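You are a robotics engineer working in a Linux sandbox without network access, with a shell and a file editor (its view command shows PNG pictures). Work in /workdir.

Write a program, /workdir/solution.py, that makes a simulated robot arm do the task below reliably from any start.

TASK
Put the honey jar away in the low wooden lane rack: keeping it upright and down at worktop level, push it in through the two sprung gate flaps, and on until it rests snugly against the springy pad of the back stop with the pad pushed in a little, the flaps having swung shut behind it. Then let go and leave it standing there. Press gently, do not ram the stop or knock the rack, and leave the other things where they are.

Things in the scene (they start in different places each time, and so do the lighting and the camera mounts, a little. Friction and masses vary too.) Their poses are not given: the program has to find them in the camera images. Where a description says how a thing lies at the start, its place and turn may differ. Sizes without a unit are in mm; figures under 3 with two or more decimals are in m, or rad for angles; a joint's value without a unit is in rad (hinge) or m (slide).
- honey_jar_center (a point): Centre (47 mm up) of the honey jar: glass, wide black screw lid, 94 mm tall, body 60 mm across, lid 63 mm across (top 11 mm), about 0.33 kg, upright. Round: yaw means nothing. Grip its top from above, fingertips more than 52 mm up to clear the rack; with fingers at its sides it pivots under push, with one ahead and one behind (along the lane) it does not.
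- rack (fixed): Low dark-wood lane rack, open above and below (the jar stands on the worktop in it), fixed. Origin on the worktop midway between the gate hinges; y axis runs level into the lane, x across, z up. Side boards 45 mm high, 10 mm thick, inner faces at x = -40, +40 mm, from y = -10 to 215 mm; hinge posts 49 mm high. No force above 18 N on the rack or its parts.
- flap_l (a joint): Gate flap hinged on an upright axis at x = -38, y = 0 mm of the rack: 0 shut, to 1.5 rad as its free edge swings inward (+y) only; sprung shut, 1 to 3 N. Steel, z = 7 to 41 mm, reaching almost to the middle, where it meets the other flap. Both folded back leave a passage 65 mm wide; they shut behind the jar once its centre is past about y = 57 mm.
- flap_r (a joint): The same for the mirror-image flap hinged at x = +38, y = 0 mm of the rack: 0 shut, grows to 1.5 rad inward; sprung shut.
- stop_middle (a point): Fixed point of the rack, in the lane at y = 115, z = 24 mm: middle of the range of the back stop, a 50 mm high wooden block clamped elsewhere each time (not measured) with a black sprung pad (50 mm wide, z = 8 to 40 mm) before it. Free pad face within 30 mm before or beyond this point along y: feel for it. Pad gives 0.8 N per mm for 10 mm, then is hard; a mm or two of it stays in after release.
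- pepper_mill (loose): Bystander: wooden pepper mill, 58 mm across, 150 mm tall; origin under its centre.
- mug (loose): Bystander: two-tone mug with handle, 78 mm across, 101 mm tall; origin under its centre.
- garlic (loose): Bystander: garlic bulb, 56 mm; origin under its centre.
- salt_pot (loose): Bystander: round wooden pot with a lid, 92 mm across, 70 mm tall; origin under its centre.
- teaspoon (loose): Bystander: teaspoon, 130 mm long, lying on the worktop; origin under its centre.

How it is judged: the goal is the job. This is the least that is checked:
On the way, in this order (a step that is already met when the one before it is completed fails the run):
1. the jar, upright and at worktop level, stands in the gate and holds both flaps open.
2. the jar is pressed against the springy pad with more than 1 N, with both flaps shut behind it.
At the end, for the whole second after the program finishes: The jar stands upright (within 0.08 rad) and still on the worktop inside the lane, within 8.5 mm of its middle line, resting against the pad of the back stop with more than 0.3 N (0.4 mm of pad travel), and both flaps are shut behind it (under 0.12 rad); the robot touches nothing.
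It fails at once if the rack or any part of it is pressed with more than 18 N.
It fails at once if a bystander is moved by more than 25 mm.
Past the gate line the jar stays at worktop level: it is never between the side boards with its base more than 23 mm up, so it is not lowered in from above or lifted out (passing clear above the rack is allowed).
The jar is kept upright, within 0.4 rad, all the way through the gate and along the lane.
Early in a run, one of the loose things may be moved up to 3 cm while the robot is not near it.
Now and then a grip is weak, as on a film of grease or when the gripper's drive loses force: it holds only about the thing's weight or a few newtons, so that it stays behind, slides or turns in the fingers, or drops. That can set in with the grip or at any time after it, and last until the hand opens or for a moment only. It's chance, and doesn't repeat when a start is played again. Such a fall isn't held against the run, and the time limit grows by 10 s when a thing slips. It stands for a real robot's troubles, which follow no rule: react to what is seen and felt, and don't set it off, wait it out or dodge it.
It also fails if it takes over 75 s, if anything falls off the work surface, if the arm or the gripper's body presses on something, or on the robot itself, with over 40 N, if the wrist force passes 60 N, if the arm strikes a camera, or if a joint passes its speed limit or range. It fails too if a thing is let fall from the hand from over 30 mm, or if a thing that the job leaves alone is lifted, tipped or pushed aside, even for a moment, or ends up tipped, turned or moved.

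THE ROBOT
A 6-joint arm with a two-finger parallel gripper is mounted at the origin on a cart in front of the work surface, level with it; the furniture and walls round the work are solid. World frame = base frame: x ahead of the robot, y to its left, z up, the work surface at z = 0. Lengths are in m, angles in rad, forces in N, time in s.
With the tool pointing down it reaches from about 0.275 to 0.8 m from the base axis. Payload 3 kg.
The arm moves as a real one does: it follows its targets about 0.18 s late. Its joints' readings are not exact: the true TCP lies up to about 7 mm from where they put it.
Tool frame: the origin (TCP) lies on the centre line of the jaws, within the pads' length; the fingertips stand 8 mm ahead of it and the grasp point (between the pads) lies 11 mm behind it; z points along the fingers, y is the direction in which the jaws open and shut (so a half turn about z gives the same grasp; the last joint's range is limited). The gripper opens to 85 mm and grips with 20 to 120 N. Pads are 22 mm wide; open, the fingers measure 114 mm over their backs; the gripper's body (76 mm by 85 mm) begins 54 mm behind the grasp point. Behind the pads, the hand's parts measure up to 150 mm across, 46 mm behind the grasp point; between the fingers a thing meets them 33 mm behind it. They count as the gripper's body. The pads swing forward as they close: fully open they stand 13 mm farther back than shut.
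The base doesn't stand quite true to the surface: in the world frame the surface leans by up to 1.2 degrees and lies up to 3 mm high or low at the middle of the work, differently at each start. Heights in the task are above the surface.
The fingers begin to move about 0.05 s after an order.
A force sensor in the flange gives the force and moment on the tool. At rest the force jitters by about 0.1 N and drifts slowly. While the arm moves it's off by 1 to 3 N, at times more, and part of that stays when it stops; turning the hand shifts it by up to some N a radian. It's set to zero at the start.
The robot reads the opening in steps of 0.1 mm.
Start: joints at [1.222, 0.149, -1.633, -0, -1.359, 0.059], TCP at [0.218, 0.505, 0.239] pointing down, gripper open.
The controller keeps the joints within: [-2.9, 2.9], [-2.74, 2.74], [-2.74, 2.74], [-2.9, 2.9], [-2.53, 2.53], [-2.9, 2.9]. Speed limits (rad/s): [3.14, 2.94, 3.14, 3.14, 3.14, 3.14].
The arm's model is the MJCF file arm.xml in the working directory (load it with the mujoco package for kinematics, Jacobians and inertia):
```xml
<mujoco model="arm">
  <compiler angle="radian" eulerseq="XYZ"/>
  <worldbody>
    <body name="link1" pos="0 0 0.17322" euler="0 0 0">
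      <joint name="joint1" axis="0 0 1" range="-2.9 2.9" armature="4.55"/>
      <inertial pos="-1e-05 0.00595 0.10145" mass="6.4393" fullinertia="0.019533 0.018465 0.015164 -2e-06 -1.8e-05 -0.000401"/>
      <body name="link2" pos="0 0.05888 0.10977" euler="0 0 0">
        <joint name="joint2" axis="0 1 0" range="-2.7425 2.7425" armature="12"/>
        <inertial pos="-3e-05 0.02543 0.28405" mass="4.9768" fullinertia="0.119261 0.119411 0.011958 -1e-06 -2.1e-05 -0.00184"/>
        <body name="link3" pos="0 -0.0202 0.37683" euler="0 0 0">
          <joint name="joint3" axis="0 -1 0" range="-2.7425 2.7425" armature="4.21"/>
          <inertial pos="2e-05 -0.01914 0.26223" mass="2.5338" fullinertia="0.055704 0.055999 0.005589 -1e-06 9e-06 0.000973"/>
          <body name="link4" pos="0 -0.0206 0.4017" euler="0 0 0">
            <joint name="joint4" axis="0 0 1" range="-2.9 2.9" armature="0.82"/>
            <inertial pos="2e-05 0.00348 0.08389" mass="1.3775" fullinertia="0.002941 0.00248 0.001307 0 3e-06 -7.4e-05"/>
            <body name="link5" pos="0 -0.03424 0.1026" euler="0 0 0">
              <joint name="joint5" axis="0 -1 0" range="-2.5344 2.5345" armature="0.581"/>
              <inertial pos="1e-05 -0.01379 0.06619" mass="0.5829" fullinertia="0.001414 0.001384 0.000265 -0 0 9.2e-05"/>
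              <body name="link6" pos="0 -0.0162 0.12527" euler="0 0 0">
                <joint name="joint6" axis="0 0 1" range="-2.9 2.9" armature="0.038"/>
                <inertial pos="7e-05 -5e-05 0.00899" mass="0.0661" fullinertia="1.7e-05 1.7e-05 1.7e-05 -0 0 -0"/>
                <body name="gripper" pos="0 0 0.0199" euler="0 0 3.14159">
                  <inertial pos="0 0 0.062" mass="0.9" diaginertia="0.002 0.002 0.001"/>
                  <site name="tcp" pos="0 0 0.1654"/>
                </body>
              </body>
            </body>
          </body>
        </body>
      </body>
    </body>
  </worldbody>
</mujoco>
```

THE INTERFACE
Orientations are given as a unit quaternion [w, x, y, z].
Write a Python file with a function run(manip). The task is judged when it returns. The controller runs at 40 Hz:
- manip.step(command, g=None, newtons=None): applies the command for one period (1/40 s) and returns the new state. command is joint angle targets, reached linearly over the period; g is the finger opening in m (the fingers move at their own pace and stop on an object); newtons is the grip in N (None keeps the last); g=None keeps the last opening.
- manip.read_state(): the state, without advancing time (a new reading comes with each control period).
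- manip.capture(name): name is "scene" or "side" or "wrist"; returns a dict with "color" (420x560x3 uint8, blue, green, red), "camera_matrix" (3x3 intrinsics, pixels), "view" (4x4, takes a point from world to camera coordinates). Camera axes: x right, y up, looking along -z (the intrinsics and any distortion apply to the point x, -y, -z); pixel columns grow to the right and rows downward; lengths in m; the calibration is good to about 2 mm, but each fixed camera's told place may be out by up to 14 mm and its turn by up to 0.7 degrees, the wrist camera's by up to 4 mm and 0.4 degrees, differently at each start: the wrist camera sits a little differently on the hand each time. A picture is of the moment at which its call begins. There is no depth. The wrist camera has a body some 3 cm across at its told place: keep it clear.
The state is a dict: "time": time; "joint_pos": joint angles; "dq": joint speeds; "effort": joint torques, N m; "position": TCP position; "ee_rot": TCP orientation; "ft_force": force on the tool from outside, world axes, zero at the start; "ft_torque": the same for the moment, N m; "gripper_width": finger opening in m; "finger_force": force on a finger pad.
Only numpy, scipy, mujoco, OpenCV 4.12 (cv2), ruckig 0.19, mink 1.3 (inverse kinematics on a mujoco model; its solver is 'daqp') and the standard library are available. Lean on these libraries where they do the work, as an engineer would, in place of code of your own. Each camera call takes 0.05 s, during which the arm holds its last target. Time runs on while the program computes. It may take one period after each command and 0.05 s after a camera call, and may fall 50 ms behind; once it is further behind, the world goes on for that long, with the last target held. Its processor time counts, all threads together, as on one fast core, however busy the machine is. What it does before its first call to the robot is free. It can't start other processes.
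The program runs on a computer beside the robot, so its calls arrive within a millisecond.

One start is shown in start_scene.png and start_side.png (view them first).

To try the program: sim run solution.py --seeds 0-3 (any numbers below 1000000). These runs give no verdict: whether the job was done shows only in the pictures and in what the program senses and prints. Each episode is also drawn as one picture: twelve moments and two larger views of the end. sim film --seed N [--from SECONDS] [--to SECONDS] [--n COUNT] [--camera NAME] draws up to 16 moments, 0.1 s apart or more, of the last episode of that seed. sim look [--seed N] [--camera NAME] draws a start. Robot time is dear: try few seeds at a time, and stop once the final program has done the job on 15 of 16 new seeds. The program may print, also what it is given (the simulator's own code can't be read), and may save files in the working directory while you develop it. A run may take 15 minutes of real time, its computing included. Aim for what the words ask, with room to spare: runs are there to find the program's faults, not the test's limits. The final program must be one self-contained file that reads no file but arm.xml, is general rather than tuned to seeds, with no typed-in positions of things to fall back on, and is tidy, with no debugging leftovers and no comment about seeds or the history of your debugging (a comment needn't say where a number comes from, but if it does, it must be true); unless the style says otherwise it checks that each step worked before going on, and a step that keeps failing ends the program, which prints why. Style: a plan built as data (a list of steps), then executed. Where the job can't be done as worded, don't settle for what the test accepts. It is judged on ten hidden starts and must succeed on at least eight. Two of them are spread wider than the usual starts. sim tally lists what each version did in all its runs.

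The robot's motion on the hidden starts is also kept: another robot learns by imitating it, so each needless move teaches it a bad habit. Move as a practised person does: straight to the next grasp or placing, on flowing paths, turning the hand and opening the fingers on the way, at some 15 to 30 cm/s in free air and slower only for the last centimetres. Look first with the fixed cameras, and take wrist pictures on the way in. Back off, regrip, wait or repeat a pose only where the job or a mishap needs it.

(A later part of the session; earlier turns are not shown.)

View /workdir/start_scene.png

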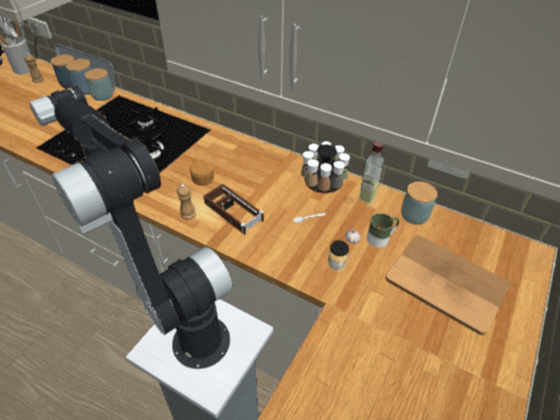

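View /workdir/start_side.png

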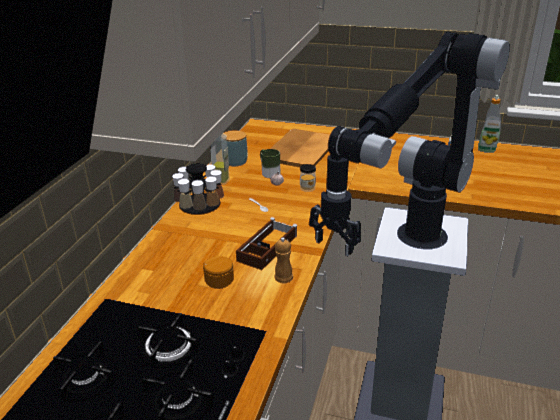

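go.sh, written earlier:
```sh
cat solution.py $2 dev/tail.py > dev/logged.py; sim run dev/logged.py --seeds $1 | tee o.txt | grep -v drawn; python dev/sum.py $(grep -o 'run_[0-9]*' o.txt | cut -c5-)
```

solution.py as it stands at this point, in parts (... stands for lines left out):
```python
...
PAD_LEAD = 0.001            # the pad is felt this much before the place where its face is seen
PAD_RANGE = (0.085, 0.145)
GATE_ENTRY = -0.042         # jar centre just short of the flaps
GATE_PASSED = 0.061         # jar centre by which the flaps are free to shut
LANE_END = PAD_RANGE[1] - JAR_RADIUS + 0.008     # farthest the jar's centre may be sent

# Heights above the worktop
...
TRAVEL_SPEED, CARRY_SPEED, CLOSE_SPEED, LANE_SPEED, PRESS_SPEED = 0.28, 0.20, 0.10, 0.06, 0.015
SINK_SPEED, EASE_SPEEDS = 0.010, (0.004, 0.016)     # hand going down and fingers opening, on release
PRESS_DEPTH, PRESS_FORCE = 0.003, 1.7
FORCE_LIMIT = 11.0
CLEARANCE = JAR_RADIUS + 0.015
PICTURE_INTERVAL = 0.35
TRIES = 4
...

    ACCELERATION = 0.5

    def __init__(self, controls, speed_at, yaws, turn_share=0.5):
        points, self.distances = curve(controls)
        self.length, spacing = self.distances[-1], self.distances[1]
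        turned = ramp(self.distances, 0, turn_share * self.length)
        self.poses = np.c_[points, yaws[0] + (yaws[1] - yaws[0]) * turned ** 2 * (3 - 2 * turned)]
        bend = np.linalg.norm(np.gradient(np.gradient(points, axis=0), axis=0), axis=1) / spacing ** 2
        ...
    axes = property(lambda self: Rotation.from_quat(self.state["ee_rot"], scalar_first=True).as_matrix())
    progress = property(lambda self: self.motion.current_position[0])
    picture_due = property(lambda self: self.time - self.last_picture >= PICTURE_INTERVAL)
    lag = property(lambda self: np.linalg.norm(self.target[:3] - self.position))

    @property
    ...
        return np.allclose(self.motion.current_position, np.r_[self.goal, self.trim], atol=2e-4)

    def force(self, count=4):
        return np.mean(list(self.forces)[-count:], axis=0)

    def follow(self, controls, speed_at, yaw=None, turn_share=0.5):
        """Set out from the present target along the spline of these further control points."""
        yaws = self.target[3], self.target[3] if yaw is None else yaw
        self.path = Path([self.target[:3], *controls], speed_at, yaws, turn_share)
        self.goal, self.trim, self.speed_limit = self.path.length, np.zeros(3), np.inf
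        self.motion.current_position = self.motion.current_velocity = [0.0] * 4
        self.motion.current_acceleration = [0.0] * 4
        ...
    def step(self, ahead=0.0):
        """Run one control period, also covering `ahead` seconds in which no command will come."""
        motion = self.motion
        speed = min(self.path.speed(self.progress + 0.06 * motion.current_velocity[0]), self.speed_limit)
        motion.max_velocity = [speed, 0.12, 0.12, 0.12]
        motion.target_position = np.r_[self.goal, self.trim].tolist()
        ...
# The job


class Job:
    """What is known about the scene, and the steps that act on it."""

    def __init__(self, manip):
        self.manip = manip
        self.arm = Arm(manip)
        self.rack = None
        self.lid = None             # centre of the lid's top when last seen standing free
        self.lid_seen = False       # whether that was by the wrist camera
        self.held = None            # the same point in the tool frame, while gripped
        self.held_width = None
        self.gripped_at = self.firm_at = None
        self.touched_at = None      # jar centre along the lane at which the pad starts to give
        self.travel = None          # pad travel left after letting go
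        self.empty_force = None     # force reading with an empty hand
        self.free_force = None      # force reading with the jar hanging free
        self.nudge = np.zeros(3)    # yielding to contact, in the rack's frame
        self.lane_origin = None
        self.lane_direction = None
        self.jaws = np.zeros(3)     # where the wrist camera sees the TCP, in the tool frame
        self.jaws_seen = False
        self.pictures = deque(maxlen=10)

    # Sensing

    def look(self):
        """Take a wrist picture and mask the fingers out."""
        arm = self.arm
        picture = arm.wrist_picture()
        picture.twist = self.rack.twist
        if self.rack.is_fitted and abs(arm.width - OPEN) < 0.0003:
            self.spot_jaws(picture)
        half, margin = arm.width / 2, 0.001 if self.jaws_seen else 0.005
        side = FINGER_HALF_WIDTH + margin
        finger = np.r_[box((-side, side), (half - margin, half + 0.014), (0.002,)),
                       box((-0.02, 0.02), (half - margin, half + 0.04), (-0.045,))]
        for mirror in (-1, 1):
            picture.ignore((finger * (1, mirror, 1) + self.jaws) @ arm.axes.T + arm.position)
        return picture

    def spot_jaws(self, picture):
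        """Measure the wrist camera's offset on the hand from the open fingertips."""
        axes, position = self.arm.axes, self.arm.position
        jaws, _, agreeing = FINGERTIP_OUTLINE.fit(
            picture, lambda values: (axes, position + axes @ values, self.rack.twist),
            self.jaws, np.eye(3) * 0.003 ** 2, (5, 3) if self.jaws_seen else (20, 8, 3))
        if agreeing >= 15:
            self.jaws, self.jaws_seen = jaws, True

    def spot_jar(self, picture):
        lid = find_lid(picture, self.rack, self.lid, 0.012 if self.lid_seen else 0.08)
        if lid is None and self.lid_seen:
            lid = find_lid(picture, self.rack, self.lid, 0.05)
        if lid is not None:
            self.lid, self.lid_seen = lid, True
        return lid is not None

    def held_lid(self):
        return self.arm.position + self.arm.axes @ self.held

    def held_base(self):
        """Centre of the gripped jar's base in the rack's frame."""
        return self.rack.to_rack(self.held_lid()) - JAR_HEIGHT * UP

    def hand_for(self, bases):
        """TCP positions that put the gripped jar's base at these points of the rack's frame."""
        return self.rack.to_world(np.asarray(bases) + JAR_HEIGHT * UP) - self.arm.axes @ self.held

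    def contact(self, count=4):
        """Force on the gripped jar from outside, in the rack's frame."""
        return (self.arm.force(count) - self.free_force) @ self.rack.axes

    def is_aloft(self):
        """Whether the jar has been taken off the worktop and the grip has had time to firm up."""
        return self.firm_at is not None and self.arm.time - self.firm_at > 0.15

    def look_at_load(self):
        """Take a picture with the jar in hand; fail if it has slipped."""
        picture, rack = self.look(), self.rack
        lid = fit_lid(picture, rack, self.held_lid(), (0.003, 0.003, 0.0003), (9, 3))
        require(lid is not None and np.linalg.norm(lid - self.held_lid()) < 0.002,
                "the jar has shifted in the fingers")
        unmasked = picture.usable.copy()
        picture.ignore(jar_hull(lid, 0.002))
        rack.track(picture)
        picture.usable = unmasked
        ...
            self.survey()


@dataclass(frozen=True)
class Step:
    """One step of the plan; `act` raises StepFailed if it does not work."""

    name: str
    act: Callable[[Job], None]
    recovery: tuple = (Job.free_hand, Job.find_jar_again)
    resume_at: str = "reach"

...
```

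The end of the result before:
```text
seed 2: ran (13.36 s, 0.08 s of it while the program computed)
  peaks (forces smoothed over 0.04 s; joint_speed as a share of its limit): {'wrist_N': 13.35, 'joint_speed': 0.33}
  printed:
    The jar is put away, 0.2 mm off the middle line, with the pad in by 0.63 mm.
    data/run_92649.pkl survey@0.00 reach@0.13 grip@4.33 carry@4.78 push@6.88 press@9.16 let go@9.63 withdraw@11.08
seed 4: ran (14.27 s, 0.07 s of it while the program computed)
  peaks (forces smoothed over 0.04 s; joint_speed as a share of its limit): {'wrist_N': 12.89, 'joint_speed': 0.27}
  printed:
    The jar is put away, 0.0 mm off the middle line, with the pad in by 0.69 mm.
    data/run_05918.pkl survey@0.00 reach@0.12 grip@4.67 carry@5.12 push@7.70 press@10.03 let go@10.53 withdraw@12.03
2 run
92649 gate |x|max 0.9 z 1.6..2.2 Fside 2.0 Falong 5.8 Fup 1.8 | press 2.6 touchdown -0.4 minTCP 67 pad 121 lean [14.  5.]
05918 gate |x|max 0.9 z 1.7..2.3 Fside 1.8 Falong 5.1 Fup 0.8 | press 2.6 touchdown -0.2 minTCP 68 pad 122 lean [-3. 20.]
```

```bash
cd /workdir; python dev/show.py 25870 6.0 10.4 3 | cut -c1-130
```

View /workdir/pics/z.png

```text
6.00 carry   [486.5 -11.0  83.0] w61.7 ff56 [  19.6 -111.1   12.4] c [-0.2  0.2  0.5] n [0.0 0.0]
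6.08 carry   [480.6  -1.7  82.2] w61.7 ff56 [  12.2 -102.8   11.8] c [-0.4 -0.9  0.9] n [0.0 0.0]
6.15 carry   [476.7   8.3  80.9] w61.7 ff56 [  6.8 -93.3  10.4] c [-0.6 -0.9  0.5] n [0.0 0.0]
6.28 carry   [474.1  23.6  78.4] w61.7 ff56 [  3.2 -78.1   7.7] c [-0.6  0.3  0.7] n [0.0 0.0]
6.35 carry   [474.5  30.8  78.2] w61.7 ff56 [  2.5 -70.5   7.1] c [-0.2  0.1 -0.3] n [0.0 0.0]
6.42 carry   [474.9  37.2  78.2] w61.7 ff56 [  2.4 -63.8   7.1] c [-0.7 -0.2  0.0] n [0.0 0.0]
6.50 carry   [475.0  42.6  77.9] w61.7 ff56 [  2.1 -58.1   7.0] c [ 0.1 -0.1  0.3] n [0.0 0.0]
6.62 carry   [473.7  50.2  75.0] w61.7 ff56 [  1.3 -53.1   5.9] c [-0.2 -1.0  0.6] n [0.0 0.0]
6.70 carry   [472.5  54.2  72.9] w61.7 ff56 [ -1.0 -46.1   2.4] c [ 0.1 -0.6  0.1] n [0.0 0.0]
6.78 carry   [471.3  58.2  71.3] w61.7 ff56 [ -2.4 -42.2   0.7] c [ 0.2  0.1 -0.1] n [0.0 0.0]
6.85 push    [471.6  62.5  71.1] w61.7 ff56 [ -3.1 -38.1  -0.2] c [-0.6 -1.8  7.2] n [0.0 0.0]
6.92 push    [472.8  67.1  71.6] w61.7 ff56 [ -2.4 -33.4   0.2] c [-0.2 -0.7  0.3] n [0.0 0.0]
7.05 push    [474.7  74.9  72.2] w61.7 ff56 [ -1.3 -25.3   0.9] c [-0.6 -1.5  0.1] n [0.0 0.0]
7.12 push    [475.7  79.3  72.5] w61.7 ff56 [ -0.8 -20.9   1.2] c [-0.5 -2.3  0.3] n [0.0 0.0]
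7.20 push    [476.5  83.8  72.8] w61.7 ff56 [ -0.3 -16.3   1.5] c [ 0.1 -2.9  0.5] n [0.0 0.0]
7.28 push    [477.3  88.4  72.9] w61.7 ff56 [  0.2 -11.7   1.7] c [ 0.8 -2.8 -0.5] n [0.0 0.0]
7.40 push    [478.3  96.0  73.0] w61.7 ff56 [ 0.5 -3.9  1.8] c [-0.0 -3.6  0.1] n [0.0 0.0]
7.47 push    [478.9 100.3  72.9] w61.7 ff56 [0.6 0.4 1.7] c [-0.3 -5.7  0.3] n [0.0 0.0]
7.55 push    [479.4 104.8  73.0] w61.7 ff56 [0.8 4.9 1.7] c [-0.0 -4.5 -0.4] n [0.0 0.0]
7.62 push    [479.9 109.5  73.1] w61.7 ff56 [1.0 9.6 1.9] c [-0.1 -3.1 -0.2] n [0.0 0.0]
7.75 push    [480.2 117.2  73.3] w61.7 ff56 [ 0.6 14.3  1.9] c [ 0.5 -2.0 -0.0] n [0.0 0.0]
7.83 push    [480.4 121.5  73.3] w61.7 ff56 [ 0.4 21.8  1.9] c [-0.2 -3.9  0.3] n [0.0 0.0]
7.90 push    [480.8 125.9  73.3] w61.7 ff56 [ 0.2 26.1  1.9] c [-0.2 -0.6  0.6] n [0.0 0.0]
7.97 push    [481.2 130.5  73.4] w61.7 ff56 [ 0.3 30.7  2.0] c [ 0.0 -1.0  0.4] n [0.0 0.0]
8.05 push    [481.5 135.0  73.5] w61.7 ff56 [ 0.3 35.2  2.1] c [-0.1 -0.8 -0.1] n [0.0 0.0]
8.18 push    [482.1 142.4  73.4] w61.7 ff56 [ 0.1 42.8  2.0] c [-0.4 -0.5  0.5] n [0.0 0.0]
8.25 push    [482.5 146.8  73.5] w61.7 ff56 [ 0.1 47.1  2.0] c [ 0.1  1.0 -0.0] n [0.0 0.0]
8.32 push    [483.1 151.5  73.6] w61.7 ff56 [ 0.3 51.8  2.1] c [-0.1  1.2 -0.3] n [0.0 0.0]
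8.40 push    [483.3 155.8  73.6] w61.7 ff56 [ 0.2 56.2  2.1] c [-0.2  0.3  0.2] n [0.0 0.0]
8.53 push    [483.8 163.2  73.5] w61.7 ff56 [-0.1 60.6  2.1] c [-0.3  0.2  0.2] n [0.0 0.0]
8.60 push    [484.2 167.5  73.5] w61.7 ff56 [-0.1 68.1  2.0] c [-0.2  0.2  0.2] n [0.0 0.0]
8.68 push    [484.6 171.9  73.5] w61.7 ff56 [-0.1 72.4  2.0] c [0.1 0.0 0.6] n [0.0 0.0]
8.75 push    [485.1 176.4  73.5] w61.7 ff56 [-0.0 76.9  2.0] c [-0.0 -0.3  0.5] n [0.0 0.0]
8.82 push    [485.5 180.9  73.5] w61.7 ff56 [ 0.0 81.4  2.0] c [-0.0  0.0 -0.2] n [0.0 0.0]
8.95 push    [486.2 188.5  73.5] w61.7 ff56 [ 0.0 89.2  2.1] c [-0.5  0.4  0.2] n [0.0 0.0]
9.03 push    [486.5 192.8  73.4] w61.7 ff56 [ 0.0 93.5  2.0] c [0.2 0.4 0.6] n [0.0 0.0]
9.10 push    [486.9 197.0  73.4] w61.7 ff56 [ 0.0 97.8  2.0] c [ 0.4 -0.3  0.2] n [0.0 0.0]
9.18 push    [487.2 200.7  73.4] w61.7 ff56 [  0.0 101.7   2.0] c [-0.5  0.1  0.4] n [0.0 0.0]
9.30 push    [487.5 205.4  73.4] w61.7 ff56 [ -0.2 106.7   1.7] c [ 0.3 -0.4  0.1] n [0.0 0.0]
9.38 push    [487.7 207.4  73.4] w61.7 ff56 [ -0.2 108.9   1.7] c [ 0.5  0.0 -0.4] n [0.0 0.0]
9.45 push    [487.9 209.0  73.5] w61.7 ff56 [ -0.2 110.6   1.8] c [ 0.3 -0.1 -0.1] n [0.0 0.0]
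9.53 press   [488.1 210.3  73.6] w61.7 ff56 [ -0.1 112.0   1.9] c [ 0.1 -0.4 -0.0] n [0.0 0.0]
9.65 press   [488.3 212.2  73.7] w61.7 ff56 [ -0.0 113.4   2.1] c [-0.0  0.1  0.2] n [0.0 0.0]
9.72 press   [488.3 213.2  73.6] w61.7 ff56 [ -0.0 115.2   2.1] c [ 0.2 -0.9  0.5] n [0.0 0.0]
9.80 press   [488.4 213.8  73.6] w61.7 ff56 [ -0.0 115.9   2.1] c [ 0.1 -1.0  1.1] n [0.0 0.0]
9.88 press   [488.4 214.0  73.5] w61.7 ff56 [ -0.1 116.2   2.0] c [-0.1 -1.4  1.0] n [0.0 0.0]
9.95 press   [488.3 214.1  73.5] w61.7 ff56 [ -0.1 116.3   2.0] c [-0.1 -1.5  1.0] n [0.0 0.0]
10.07 press   [488.4 214.2  73.5] w61.7 ff56 [ -0.1 116.6   2.0] c [ 0.2 -1.6  0.9] n [0.0 0.0]
10.15 press   [488.4 214.6  73.5] w61.7 ff56 [ -0.1 116.8   2.0] c [-0.1 -1.7  1.2] n [0.0 0.0]
10.22 press   [488.5 215.0  73.5] w61.7 ff56 [ -0.0 117.3   2.0] c [-0.1 -2.3  1.3] n [0.0 0.0]
10.30 press   [488.5 215.2  73.5] w61.7 ff56 [ -0.0 117.5   2.0] c [-0.0 -2.2  1.3] n [0.0 0.0]
10.38 let go  [488.5 215.2  73.5] w61.7 ff56 [ -0.0 117.7   2.0] c [-0.4 -2.3  1.1] n [0.0 0.0]
pic 6.17 [474.5  98.6   2.9 -87.9   3.3  23.8  -1.2   1.5  -7.1] lid [ 490.9 -119.8   94.6] held [ -0.9   0.8 -25.6] [144.8]
pic 6.55 [474.6  98.3   2.8 -87.9   3.0  23.5  -1.2   1.3  -7.3] lid [ 490.9 -119.8   94.6] held [ -0.9   0.8 -25.6] [144.8]
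pic 6.92 [474.7  98.2   2.9 -88.0   2.9  23.4  -1.3   1.2  -7.4] lid [ 490.9 -119.8   94.6] held [ -0.9   0.8 -25.6] [144.8]
pic 7.30 [474.7  98.1   2.9 -88.0   2.9  23.4  -1.3   1.2  -7.4] lid [ 490.9 -119.8   94.6] held [ -0.9   0.8 -25.6] [144.8]
pic 7.67 [474.8  98.0   3.0 -88.1   3.1  23.5  -1.3   1.3  -7.4] lid [ 490.9 -119.8   94.6] held [ -0.9   0.8 -25.6] [144.8]
pic 8.05 [474.9  98.0   3.1 -88.1   3.0  23.4  -1.3   1.5  -7.5] lid [ 490.9 -119.8   94.6] held [ -0.9   0.8 -25.6] [144.8]
pic 8.45 [474.9  97.9   3.1 -88.0   2.8  23.5  -1.3   1.5  -7.7] lid [ 490.9 -119.8   94.6] held [ -0.9   0.8 -25.6] [144.8]
pic 8.82 [474.9  97.8   3.0 -87.8   2.5  23.5  -1.3   1.5  -7.7] lid [ 490.9 -119.8   94.6] held [ -0.9   0.8 -25.6] [144.8]
pic 9.20 [475.0  97.9   3.2 -87.9   2.8  23.6  -1.3   1.8  -7.7] lid [ 490.9 -119.8   94.6] held [ -0.9   0.8 -25.6] [144.8]
pic 9.57 [475.0  97.9   3.0 -88.0   3.8  23.2  -1.3   1.5  -7.8] lid [ 490.9 -119.8   94.6] held [ -0.9   0.8 -25.6] [144.8]
pic 9.95 [475.0  97.8   2.9 -88.1   4.5  22.9  -1.3   1.4  -7.8] lid [ 490.9 -119.8   94.6] held [ -0.9   0.8 -25.6] [144.8]
```

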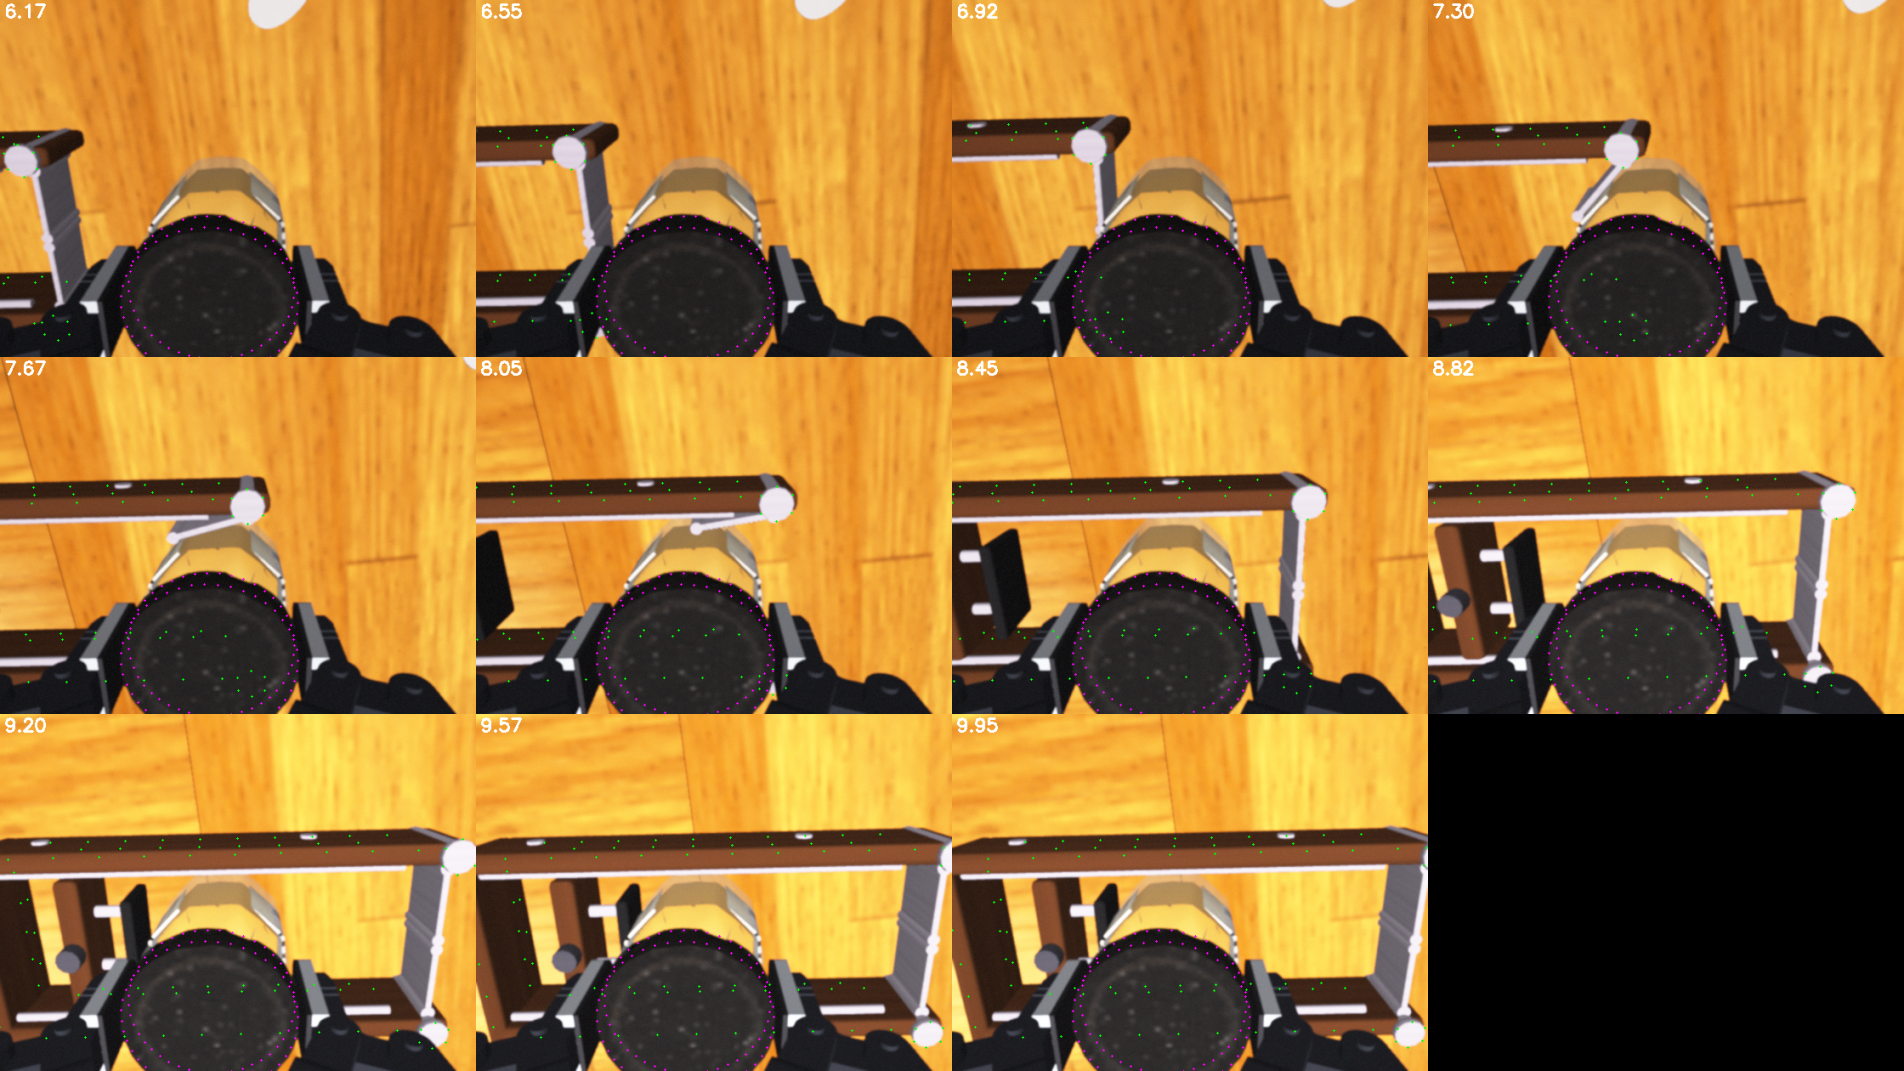

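```bash
cd /workdir; python - <<'E'
s=open("solution.py").read()
i=s.index("class Job:")
s=s[:i]+'''class Job:
    """What is known about the scene, and the actions that the plan is made of."""

    def __init__(self, manip):
        self.manip = manip
        self.arm = Arm(manip)
        self.rack = None
        self.pictures = deque(maxlen=10)    # from the way in, for mapping the other things
        self.jaws, self.jaws_seen = np.zeros(3), False      # the TCP as the wrist camera sees it, tool frame
        self.lid, self.lid_seen = None, False               # top of the standing jar; seen from the wrist?
        self.held = None                    # the same point in the tool frame, while gripped
        self.held_width = None
        self.firm_at = None                 # when the grip was tightened, after lift-off
        self.empty_force = None             # force reading with an empty hand
        self.free_force = None              # force reading with the jar hanging free
        self.lane_origin = self.lane_direction = None       # TCP line along the lane, as planned
        self.nudge = np.zeros(3)            # yielding to contact, in the rack's frame
        self.flaps_shut = False
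        self.touched_at = None              # jar centre along the lane at which the pad starts to give
        self.travel = None                  # pad travel left after letting go

    # Sensing

    def look(self):
        """Take a wrist picture and mask the fingers out."""
        arm = self.arm
        picture = arm.wrist_picture()
        picture.twist = self.rack.twist
        if self.rack.is_fitted and abs(arm.width - OPEN) < 0.0003:
            self.spot_jaws(picture)
        half, margin = arm.width / 2, 0.001 if self.jaws_seen else 0.005
        side = FINGER_HALF_WIDTH + margin
        finger = np.r_[box((-side, side), (half - margin, half + 0.014), (0.002,)),
                       box((-0.02, 0.02), (half - margin, half + 0.04), (-0.045,))]
        for mirror in (-1, 1):
            picture.ignore((finger * (1, mirror, 1) + self.jaws) @ arm.axes.T + arm.position)
        return picture

    def spot_jaws(self, picture):
        """Measure the wrist camera's offset on the hand from the open fingertips."""
        axes, position = self.arm.axes, self.arm.position
        jaws, _, agreeing = FINGERTIP_OUTLINE.fit(
            picture, lambda values: (axes, position + axes @ values, picture.twist),
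            self.jaws, np.eye(3) * 0.003 ** 2, (5, 3) if self.jaws_seen else (20, 8, 3))
        if agreeing >= 15:
            self.jaws, self.jaws_seen = jaws, True

    def spot_jar(self, picture):
        """Find the standing jar near its last known place; returns whether it is there."""
        for half_size in (0.012, 0.05) if self.lid_seen else (0.08,):
            lid = find_lid(picture, self.rack, self.lid, half_size)
            if lid is not None:
                self.lid, self.lid_seen = lid, True
                return True
        return False

    def look_ahead(self):
        """Refine the rack, its pad and the jar with one picture."""
        picture, rack = self.look(), self.rack
        if rack.is_fitted:
            rack.track(picture)
        else:
            rack.acquire(picture)
        if rack.is_fitted:
            if self.empty_force is None:
                self.pictures.append(picture)
                rack.read_pad(picture)
            if np.linalg.norm(self.lid[:2] - self.arm.position[:2]) < 0.14:
                self.spot_jar(picture)

    def look_at_load(self, tolerance):
        """Take a picture with the jar in hand; fail if it has shifted by more than `tolerance`."""
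        picture, rack = self.look(), self.rack
        lid = fit_lid(picture, rack, self.held_lid(), (0.003, 0.003, 0.0003), (14, 6, 3))
        require(lid is not None and np.linalg.norm(lid - self.held_lid()) < tolerance,
                "the jar has shifted in the fingers")
        y = self.held_base()[1]
        if 0.003 < rack.touch - y < 0.05:
            unmasked = copy.copy(picture)
            unmasked.usable = picture.usable.copy()
        picture.ignore(jar_hull(lid, 0.002))
        rack.track(picture)
        return picture
'''
s=s[:s.index("    def look_at_load")]+'''    def look_at_load(self, tolerance):
        """Take a picture with the jar in hand; fail if it has shifted by more than `tolerance`."""
        picture, rack = self.look(), self.rack
        lid = fit_lid(picture, rack, self.held_lid(), (0.003, 0.003, 0.0003), (14, 6, 3))
        require(lid is not None and np.linalg.norm(lid - self.held_lid()) < tolerance,
                "the jar has shifted in the fingers")
        fingers_only = picture.usable.copy()
        picture.ignore(jar_hull(lid, 0.002))
        rack.track(picture)
        y = self.held_base()[1]
        self.flaps_shut |= y > GATE_PASSED - 0.005 and rack.flaps_are_shut(picture)
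        picture.usable = fingers_only
        if 0.003 < rack.touch - y < 0.05:
            rack.free_back = rack.pad_back(picture) or rack.free_back
        return picture

    def grasp_position(self):
        return self.lid + (GRASP_HEIGHT - JAR_HEIGHT) * UP - self.arm.axes @ self.jaws

    def held_lid(self):
        return self.arm.position + self.arm.axes @ self.held

    def held_base(self):
        """Centre of the gripped jar's base in the rack's frame."""
        return self.rack.to_rack(self.held_lid()) - JAR_HEIGHT * UP

    def hand_for(self, bases):
        """TCP positions that put the gripped jar's base at these points of the rack's frame."""
        return self.rack.to_world(np.asarray(bases) + JAR_HEIGHT * UP) - self.arm.axes @ self.held

    def contact(self, count=4):
        """Force on the gripped jar from outside, in the rack's frame."""
        return (self.arm.force(count) - self.free_force) @ self.rack.axes

    def grip_is_firm(self):
        return self.firm_at is not None and self.arm.time - self.firm_at > 0.15

    # Finding the way to the gate

    def clearance_map(self):
        """Distance from each workspace cell to the nearest thing other than the jar."""
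        blocked = np.zeros(WORKSPACE.shape, bool)
        for picture in self.pictures:
            picture.ignore(jar_hull(self.lid, 0.008))
            picture.ignore(self.rack.hull(0.008))
            layer = picture.layer(WORKSPACE, self.lid[2] - JAR_HEIGHT)
            blocked = np.where(layer["seen"], layer["wood"] < 0.5, blocked)
        blocked = cv2.morphologyEx(blocked.astype(np.uint8), cv2.MORPH_OPEN, np.ones((2, 2), np.uint8)) > 0
        x, y, _ = np.moveaxis(self.rack.to_rack(np.dstack([WORKSPACE.xy, np.zeros(WORKSPACE.shape)])), -1, 0)
        blocked |= ((abs(x) < BOARD_OUTER) & (y > BOARD_FRONT) & (y < END_OUTER)
                    & ((abs(x) > BOARD_INNER) | (y > 0.01)))
        return cv2.distanceTransform((~blocked).astype(np.uint8), cv2.DIST_L2, 5) * Grid.CELL

    def route_to_gate(self, start):
        """Control points for the jar's base, in the rack's frame, from `start` into the lane."""
        x, y, _ = start
        if abs(x) < 0.012 and y > GATE_ENTRY - 0.02:
            return [(x, y, 2 * LANE_LIFT), (0, y + 0.004, 2 * LANE_LIFT), (0, y + 0.012, LANE_LIFT)]
        lift = [(x, y, 0.7 * CARRY_LIFT), (x, y, CARRY_LIFT)]
        entry = [(0, GATE_ENTRY + 0.012 * (i - 1), LANE_LIFT + 0.001 * (3 - i)) for i in range(4)]
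        clearance = self.clearance_map()
        ends = self.rack.to_world(np.array([start, entry[0]]))
        wanted = min(CLEARANCE, WORKSPACE.lookup(clearance, ends).min() - Grid.CELL)
        for swerve in (0, -0.02, 0.02, -0.04, 0.04, -0.07, 0.07, -0.1, 0.1):
            for run_in in (0.3, 0.1):
                turn_in = np.array([0, GATE_ENTRY - 0.015 - run_in * np.hypot(x, y - GATE_ENTRY)])
                across = np.array([turn_in[1] - y, x]) / np.linalg.norm(turn_in - (x, y))
                midway = (turn_in + (x, y)) / 2 + swerve * across
                route = [*lift, (*midway, CARRY_LIFT), (*turn_in, 0.8 * CARRY_LIFT), *entry]
                points = curve([start, *route])[0]
                points = points[np.hypot(points[:, 0], np.minimum(points[:, 1] - GATE_ENTRY, 0)) > 0.012]
                if WORKSPACE.lookup(clearance, self.rack.to_world(points)).min(initial=np.inf) >= wanted:
                    return route
        above, heights = entry[0][:2], (0.8 * CLEARING_LIFT, 1.2 * CLEARING_LIFT)
        return [*lift, *((x, y, z) for z in heights), *((*above, z) for z in heights[::-1]),
                (*above, CARRY_LIFT), *entry]

    # Moving with the jar in hand

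    def move_load(self, tolerance):
        """Run one period with the jar in hand; fail if it gets loose or is pressed too hard."""
        arm = self.arm
        y = max(self.held_base()[1], GATE_ENTRY)
        arm.trim = self.hand_for(self.nudge + (0, y, 0)) - self.lane_origin - y * self.lane_direction
        if arm.picture_due:
            self.look_at_load(tolerance)
        else:
            arm.step()
        require(abs(arm.width - self.held_width) < 0.003, "the fingers have lost their hold")
        across, along, up = self.contact(2)
        if self.firm_at is None and up < JAR_WEIGHT + 1:
            arm.grip_force, self.firm_at = FIRM_GRIP, arm.time
        arm.require_free(np.hypot(across, along) < FORCE_LIMIT and up < 3 * FORCE_LIMIT,
                         "the jar meets too much resistance")

    def advance(self, goal):
        """Run one period along the lane toward jar position `goal`, yielding to side and floor.

        A jar that has only slid down onto the worktop is still pushed well by the rear finger.
        """
        arm = self.arm
        arm.goal = np.clip(arm.path.length - (LANE_END - goal), 0, arm.path.length)
        self.move_load(LANE_SHIFT)
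        side, along, up = self.contact()
        if self.grip_is_firm():
            excess = np.array([side - np.clip(side, -2.5, 2.5), 0, np.clip(up - JAR_WEIGHT - 1, 0, 2)])
            self.nudge = np.clip(self.nudge + YIELD * PERIOD * excess, -0.005, (0.005, 0, 0.002))
            y = self.held_base()[1]
            if y < GATE_ENTRY + 0.008 or GATE_PASSED + 0.003 < y < self.rack.touch - 0.002:
                self.free_force = self.free_force + 0.15 * along * self.lane_direction

    def release(self, gap, rest):
        """Stand the jar down from `gap` above the worktop and ease it back to `rest` along the lane.

        A quick release would let the spring flick the jar away. The pads swing up as they open
        and would tilt it, so the hand keeps sinking meanwhile.
        """
        arm = self.arm
        floor = arm.position[2] - gap
        sink = 0.004 + 0.7 * np.clip(self.held_base()[1] - rest, 0, 0.007)
        arm.follow([(*arm.target[:2], floor - sink)],
                   lambda points: np.interp(points[:, 2] - floor, (0.003, 0.03), (SINK_SPEED, CLOSE_SPEED)))
        while gap > 0 and arm.position[2] > floor - 0.002 and self.contact(1)[2] < JAR_WEIGHT + 0.3:
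            arm.step()
        arm.opening = max(arm.width, 2 * LID_RADIUS)
        while arm.opening < OPEN:
            arm.step()
            depth = self.held_base()[1] - rest - (arm.width - SLACK_WIDTH) / 2
            if depth < 0:
                break
            arm.opening += np.interp(depth, (0.0012, 0.002), EASE_SPEEDS) * PERIOD
        arm.opening, arm.goal, self.held = OPEN, arm.progress, None

    def rise(self):
        arm = self.arm
        arm.follow([(*arm.target[:2], max(arm.target[2], TRAVEL_HEIGHT - 0.03))], lambda points: CARRY_SPEED)
        while not arm.arrived:
            arm.step()

    # Steps

    def survey(self):
        """Find the rack and the jar roughly with the fixed cameras."""
        self.lid, self.lid_seen = None, False
        for camera in ("scene", "side"):
            picture = Picture(self.manip.capture(camera))
            if self.rack is None:
                score, origin, yaw = search_rack(picture, WORKSPACE, np.radians(np.arange(-90, 90, 4)))
                if score > 0.5:
                    self.rack = Rack(origin, yaw)
            if self.lid is None:
                score, place = search_lid(picture, WORKSPACE, JAR_HEIGHT)
                if score > 0.72:
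                    self.lid = np.r_[place, JAR_HEIGHT]
            if self.rack is not None and self.lid is not None:
                break
        require(self.rack is not None, "the rack is not in sight")
        require(self.lid is not None, "no upright jar is in sight")

    def reach(self):
        """Swing over the rack and down round the jar, steering by wrist pictures."""
        arm, rack = self.arm, self.rack
        grasp = self.grasp_position()
        descending = arm.position[2] < HOVER_HEIGHT - 0.02
        controls = [] if descending else [(*grasp[:2], HOVER_HEIGHT), (*grasp[:2], HOVER_HEIGHT - 0.03)]
        if not rack.pad_readings:
            over_rack = [(*rack.to_world((0, y, 0))[:2], TRAVEL_HEIGHT) for y in (END_OUTER + 0.06, 0.06)]
            over_rack.sort(key=lambda point: np.linalg.norm(point - arm.position))
            controls = [*over_rack, (*grasp[:2], TRAVEL_HEIGHT - 0.02), *controls]
        outward = rack.axes[:2, 0] @ grasp[:2] > 0      # keeps the camera on the far side of the hand
        yaw = (rack.yaw + (np.pi if outward else 0)) % (2 * np.pi) - np.pi

        def speed_at(points):
            return np.interp(points[:, 2], (GRASP_HEIGHT + 0.02, HOVER_HEIGHT + 0.06), (CLOSE_SPEED, TRAVEL_SPEED))

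        arm.follow([*controls, grasp], speed_at, None if descending else yaw)
        hover = arm.path.distance_of(np.r_[grasp[:2], HOVER_HEIGHT])
        waited, untouched = 0.0, arm.force()
        while True:
            arm.goal = arm.path.length if descending else hover
            if descending and arm.arrived and arm.lag < 0.008:
                return
            x, y, _ = rack.to_rack(arm.position)
            in_view = rack.is_fitted or (abs(x) < 0.15 and abs(y - END_OUTER / 2) < 0.09)
            if arm.picture_due and in_view and arm.position[2] > HOVER_HEIGHT - 0.02:
                self.look_ahead()
            else:
                arm.step()
            if self.lid_seen and rack.pad_readings:
                arm.trim = self.grasp_position() - grasp
                descending |= arm.trim_to_go < 0.006 and arm.progress > hover - 0.06
            else:
                waited += PERIOD * arm.arrived
                require(waited < 0.8, f"the wrist camera misses the {'jar' if rack.pad_readings else 'rack'}")
            if arm.position[2] > HOVER_HEIGHT:
                untouched = arm.force(12)
            arm.require_free(np.linalg.norm(arm.force(3) - untouched) < FORCE_LIMIT, "the hand has met something")

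    def grip(self):
        """Close lightly at first: the pads swing forward and bear on the standing jar."""
        arm = self.arm
        arm.opening, arm.grip_force = 2 * LID_RADIUS + 0.003, LIGHT_GRIP
        arm.wait(0.2)
        if self.empty_force is None or self.rack.to_rack(self.lid)[1] < GATE_ENTRY:
            self.empty_force = arm.force()
        arm.follow([arm.target[:3] + LANE_LIFT * UP], lambda points: PRESS_SPEED)
        while arm.state["finger_force"] < 0.3 * LIGHT_GRIP and arm.opening > 2 * LID_RADIUS - 0.008:
            arm.opening -= 0.03 * PERIOD
            arm.step()
        require(abs(arm.width - 2 * LID_RADIUS) < 0.004, "the fingers did not close on the lid")
        arm.opening = 0.0
        held = arm.axes.T @ (self.lid - arm.position)
        held[1] = self.jaws[1]
        picture = self.look()
        lid = fit_lid(picture, self.rack, arm.position + arm.axes @ held, (0.001, 0.001, 0.0005), (14, 6, 3))
        require(lid is not None, "the lid is not between the fingers")
        self.held, self.held_width = arm.axes.T @ (lid - arm.position), arm.width
        self.free_force, self.firm_at = self.empty_force - JAR_WEIGHT * UP, None

    def carry(self):
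        """Lift the jar a little and bring it to the gate, still moving on into the lane."""
        arm, rack = self.arm, self.rack
        self.nudge, self.flaps_shut = np.zeros(3), False
        self.lane_origin, self.lane_direction = self.hand_for((0, 0, 0)), rack.axes[:, 1]

        def speed_at(points):
            x, y, _ = ((points - self.lane_origin) @ rack.axes).T
            to_gate = np.hypot(x, np.minimum(y - GATE_ENTRY, 0))
            return np.minimum(np.interp(to_gate, (0.01, 0.06), (LANE_SPEED, CARRY_SPEED)),
                              np.interp(rack.touch - y, (0.0, 0.05), (PRESS_SPEED, CARRY_SPEED)))

        arm.follow(self.hand_for([*self.route_to_gate(self.held_base()), (0, LANE_END, LANE_LIFT)]), speed_at)
        x, y, z = self.held_base()
        while y < GATE_ENTRY or abs(x) > 0.012:
            self.move_load(CARRY_SHIFT)
            x, y, z = self.held_base()
            require(not self.grip_is_firm() or arm.state["finger_force"] > 0.5 * FIRM_GRIP, "the grip is weak")
            require(z < 0.007 or self.contact(7)[2] < 0.75 * JAR_WEIGHT, "the jar's weight is gone from the hand")

    def push(self):
        """Go through the gate to just short of the pad."""
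        deadline = self.arm.time + 8
        while self.held_base()[1] < self.rack.touch - 0.002:
            self.advance(max(self.rack.touch + PRESS_DEPTH, GATE_PASSED))
            require(self.arm.time < deadline, "the jar does not get along the lane")

    def press(self):
        """Press the pad in a little: on until it is felt and the flaps are seen to be shut."""
        arm, rack = self.arm, self.rack
        goal, deadline = max(rack.touch + PRESS_DEPTH, GATE_PASSED), arm.time + 6
        while True:
            self.advance(goal)
            require(arm.time < deadline, "the jar does not settle at the pad")
            if not (arm.arrived and self.grip_is_firm() and self.held_base()[1] > goal - 0.0007):
                continue
            travel = rack.pad_travel(self.look_at_load(LANE_SHIFT))
            y = self.held_base()[1]
            for _ in range(3):
                self.advance(goal)
            pressure = -self.contact()[1]
            if pressure > PRESS_FORCE and self.flaps_shut:
                self.touched_at = min(rack.touch, y - pressure / PAD_STIFFNESS) if travel is None else y - travel
                return
            require(pressure < 0.6 * FORCE_LIMIT, "the flaps do not shut")
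            goal += max(PRESS_DEPTH - pressure / PAD_STIFFNESS, 0.0015)
            require(goal < LANE_END, "the pad is not felt")

    def let_go(self):
        """Leave the jar standing, and see that the pad stays pushed in."""
        arm, rack = self.arm, self.rack
        self.lid = self.held_lid()
        self.release(max(self.held_base()[2], 0.001), self.touched_at)
        arm.wait(0.075)
        picture = self.look()
        rack.track(picture)
        self.travel = rack.pad_travel(picture)
        arm.step()
        require(arm.width > 2 * LID_RADIUS + 0.01, "the fingers did not open")
        require(self.travel is None or self.travel > LEAST_TRAVEL, "the pad has pushed the jar off")

    def withdraw(self):
        """Rise clear and see that the jar stands at the pad behind the shut flaps."""
        self.rise()
        picture, rack = self.look(), self.rack
        rack.track(picture)
        require(self.spot_jar(picture), "the jar is not standing in the lane")
        x, y, _ = rack.to_rack(self.lid)
        require(abs(x) < 0.007, "the jar is off the middle line")
        require(y > rack.touch - 0.002, "the jar does not rest against the pad")
        require(rack.flaps_are_shut(picture), "the flaps have not shut")
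        travel = "an unseen amount" if self.travel is None else f"{1e3 * self.travel:.2f} mm"
        print(f"The jar is put away, {1e3 * abs(x):.1f} mm off the middle line, with the pad in by {travel}.")

    # Recovery

    def leave_gate(self):
        """Stop, and draw the jar back if the flaps would throw it out on release."""
        arm = self.arm
        arm.halt()
        if self.held is None:
            return
        x, y, z = self.held_base()
        if abs(x) < 0.02 and GATE_ENTRY + 0.006 < y < GATE_HALFWAY:
            arm.follow([self.hand_for((x, GATE_ENTRY - 0.004, max(z, LANE_LIFT)))], lambda points: LANE_SPEED)
            while not arm.arrived:
                arm.step()
            arm.wait(2 * LAG)

    def free_hand(self):
        """Stand the jar down if it still hangs in the fingers, and open them."""
        arm = self.arm
        if self.held is not None:
            x, y, gap = self.held_base()
            self.lid = self.rack.to_world((x, y, JAR_HEIGHT))
            if self.contact(8)[2] < 0.5 * JAR_WEIGHT:
                picture = self.look()
                lid = fit_lid(picture, self.rack, self.held_lid(), (0.001, 0.001, 0.008), (30, 12, 3))
                gap -= 0.01 if lid is None else max(self.held_lid()[2] - lid[2], 0)
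            else:
                gap = 0.0
            self.release(max(gap, 0), y - PRESS_DEPTH if y > GATE_HALFWAY else np.inf)
        arm.opening, deadline = OPEN, arm.time + 1.0
        while arm.width < OPEN - 0.0003 and arm.time < deadline:
            arm.step()

    def find_jar_again(self):
        """See whether the jar stands between the open fingers; if not, look from above."""
        arm = self.arm
        if self.lid_seen and arm.position[2] < HOVER_HEIGHT - 0.02 and self.spot_jar(self.look()):
            across, along, _ = abs(arm.axes.T @ (self.grasp_position() - arm.position))
            if across < 0.02 and along < 0.012:
                return
        self.rise()
        self.lid_seen = False
        if not self.rack.is_fitted:
            self.rack = None
        if self.rack is None or not self.spot_jar(self.look()):
            self.survey()


'''+open("solution.py").read()[open("solution.py").read().index("@dataclass(frozen=True)"):]
def rep(a,b,n=1):
    global s
    assert s.count(a)>=1,a
    s=s.replace(a,b)
rep("(Job.free_hand, Job.find_jar_again)","(Job.leave_gate, Job.free_hand, Job.find_jar_again)")
rep("GATE_PASSED = 0.061 ","GATE_HALFWAY = 0.025        # jar centre up to which the flaps push it back\nGATE_PASSED = 0.060 ")
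rep("JAR_RADIUS + 0.008     #","JAR_RADIUS + 0.012     #")
rep("FORCE_LIMIT = 11.0\n","LEAST_TRAVEL = 0.0003       # of the pad, as seen, after letting go\nFORCE_LIMIT = 11.0\nYIELD = 0.002               # m/s per N of side or floor contact\nCARRY_SHIFT, LANE_SHIFT = 0.002, 0.0045     # how far the lid may move in the fingers\n")
rep("return np.mean(list(self.forces)","return np.median(list(self.forces)")
rep("    lag = property","    trim_to_go = property(lambda self: np.linalg.norm(self.trim - self.motion.current_position[1:]))\n    lag = property")
rep("yaws, turn_share=0.5):","yaws):");rep("turn_share * self.length","0.4 * self.length");rep("yaw=None, turn_share=0.5","yaw=None");rep("yaws, turn_share)","yaws)")
rep("self.goal, self.trim, self.speed_limit = self.path.length, np.zeros(3), np.inf","self.goal, self.trim = self.path.length, np.zeros(3)")
rep("min(self.path.speed(self.progress + 0.06 * motion.current_velocity[0]), self.speed_limit)","self.path.speed(self.progress + 0.06 * motion.current_velocity[0])")
open("solution.py","w").write(s)
E
cat > dev/fault.py <<'E'
_TRIES=3
_F=dict(stage=0,on=False)
def _fault(m,q,g,n):
    j=m.job
    if _F["on"] and j.held is None: _F["on"]=False;_F["stage"]+=1
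    if j.held is not None and j.free_force is not None and not _F["on"] and _F["stage"]<2 and m.name in("carry","push"):
        if j.held_base()[1]>(-.15,-.012)[_F["stage"]]: _F["on"]=True;print("  inject at %.2f"%j.arm.time)
    return (q,max(g,(.064,.0665)[_F["stage"]]),n) if _F["on"] else (q,g,n)
E
sh dev/go.sh 7 dev/fault.py
```

```text
seed 7: ran (19.75 s)
  peaks (forces smoothed over 0.04 s; joint_speed as a share of its limit): {'wrist_N': 14.61, 'joint_speed': 0.24}
  printed:
      inject at 7.30
    Step 'carry' failed at 7.4 s: the grip is weak.
      inject at 10.53
    Step 'push' failed at 10.6 s: the fingers have lost their hold.
    The jar is put away, 0.0 mm off the middle line, with the pad in by 0.71 mm.
    data/run_93354.pkl survey@0.00 reach@0.05 grip@4.85 carry@5.30 reach@8.20 grip@8.53 carry@8.97 push@10.00 reach@12.75 grip@12.88 carry@13.32 push@13.75 press@15.70 let go@16.18 withdraw@17.50
1 run
93354 gate |x|max 2.2 z 1.0..4.9 Fside 3.3 Falong 9.0 Fup 9.5 | press 2.7 touchdown 0.8 minTCP 62 pad 103 lean [17.  2.]
```

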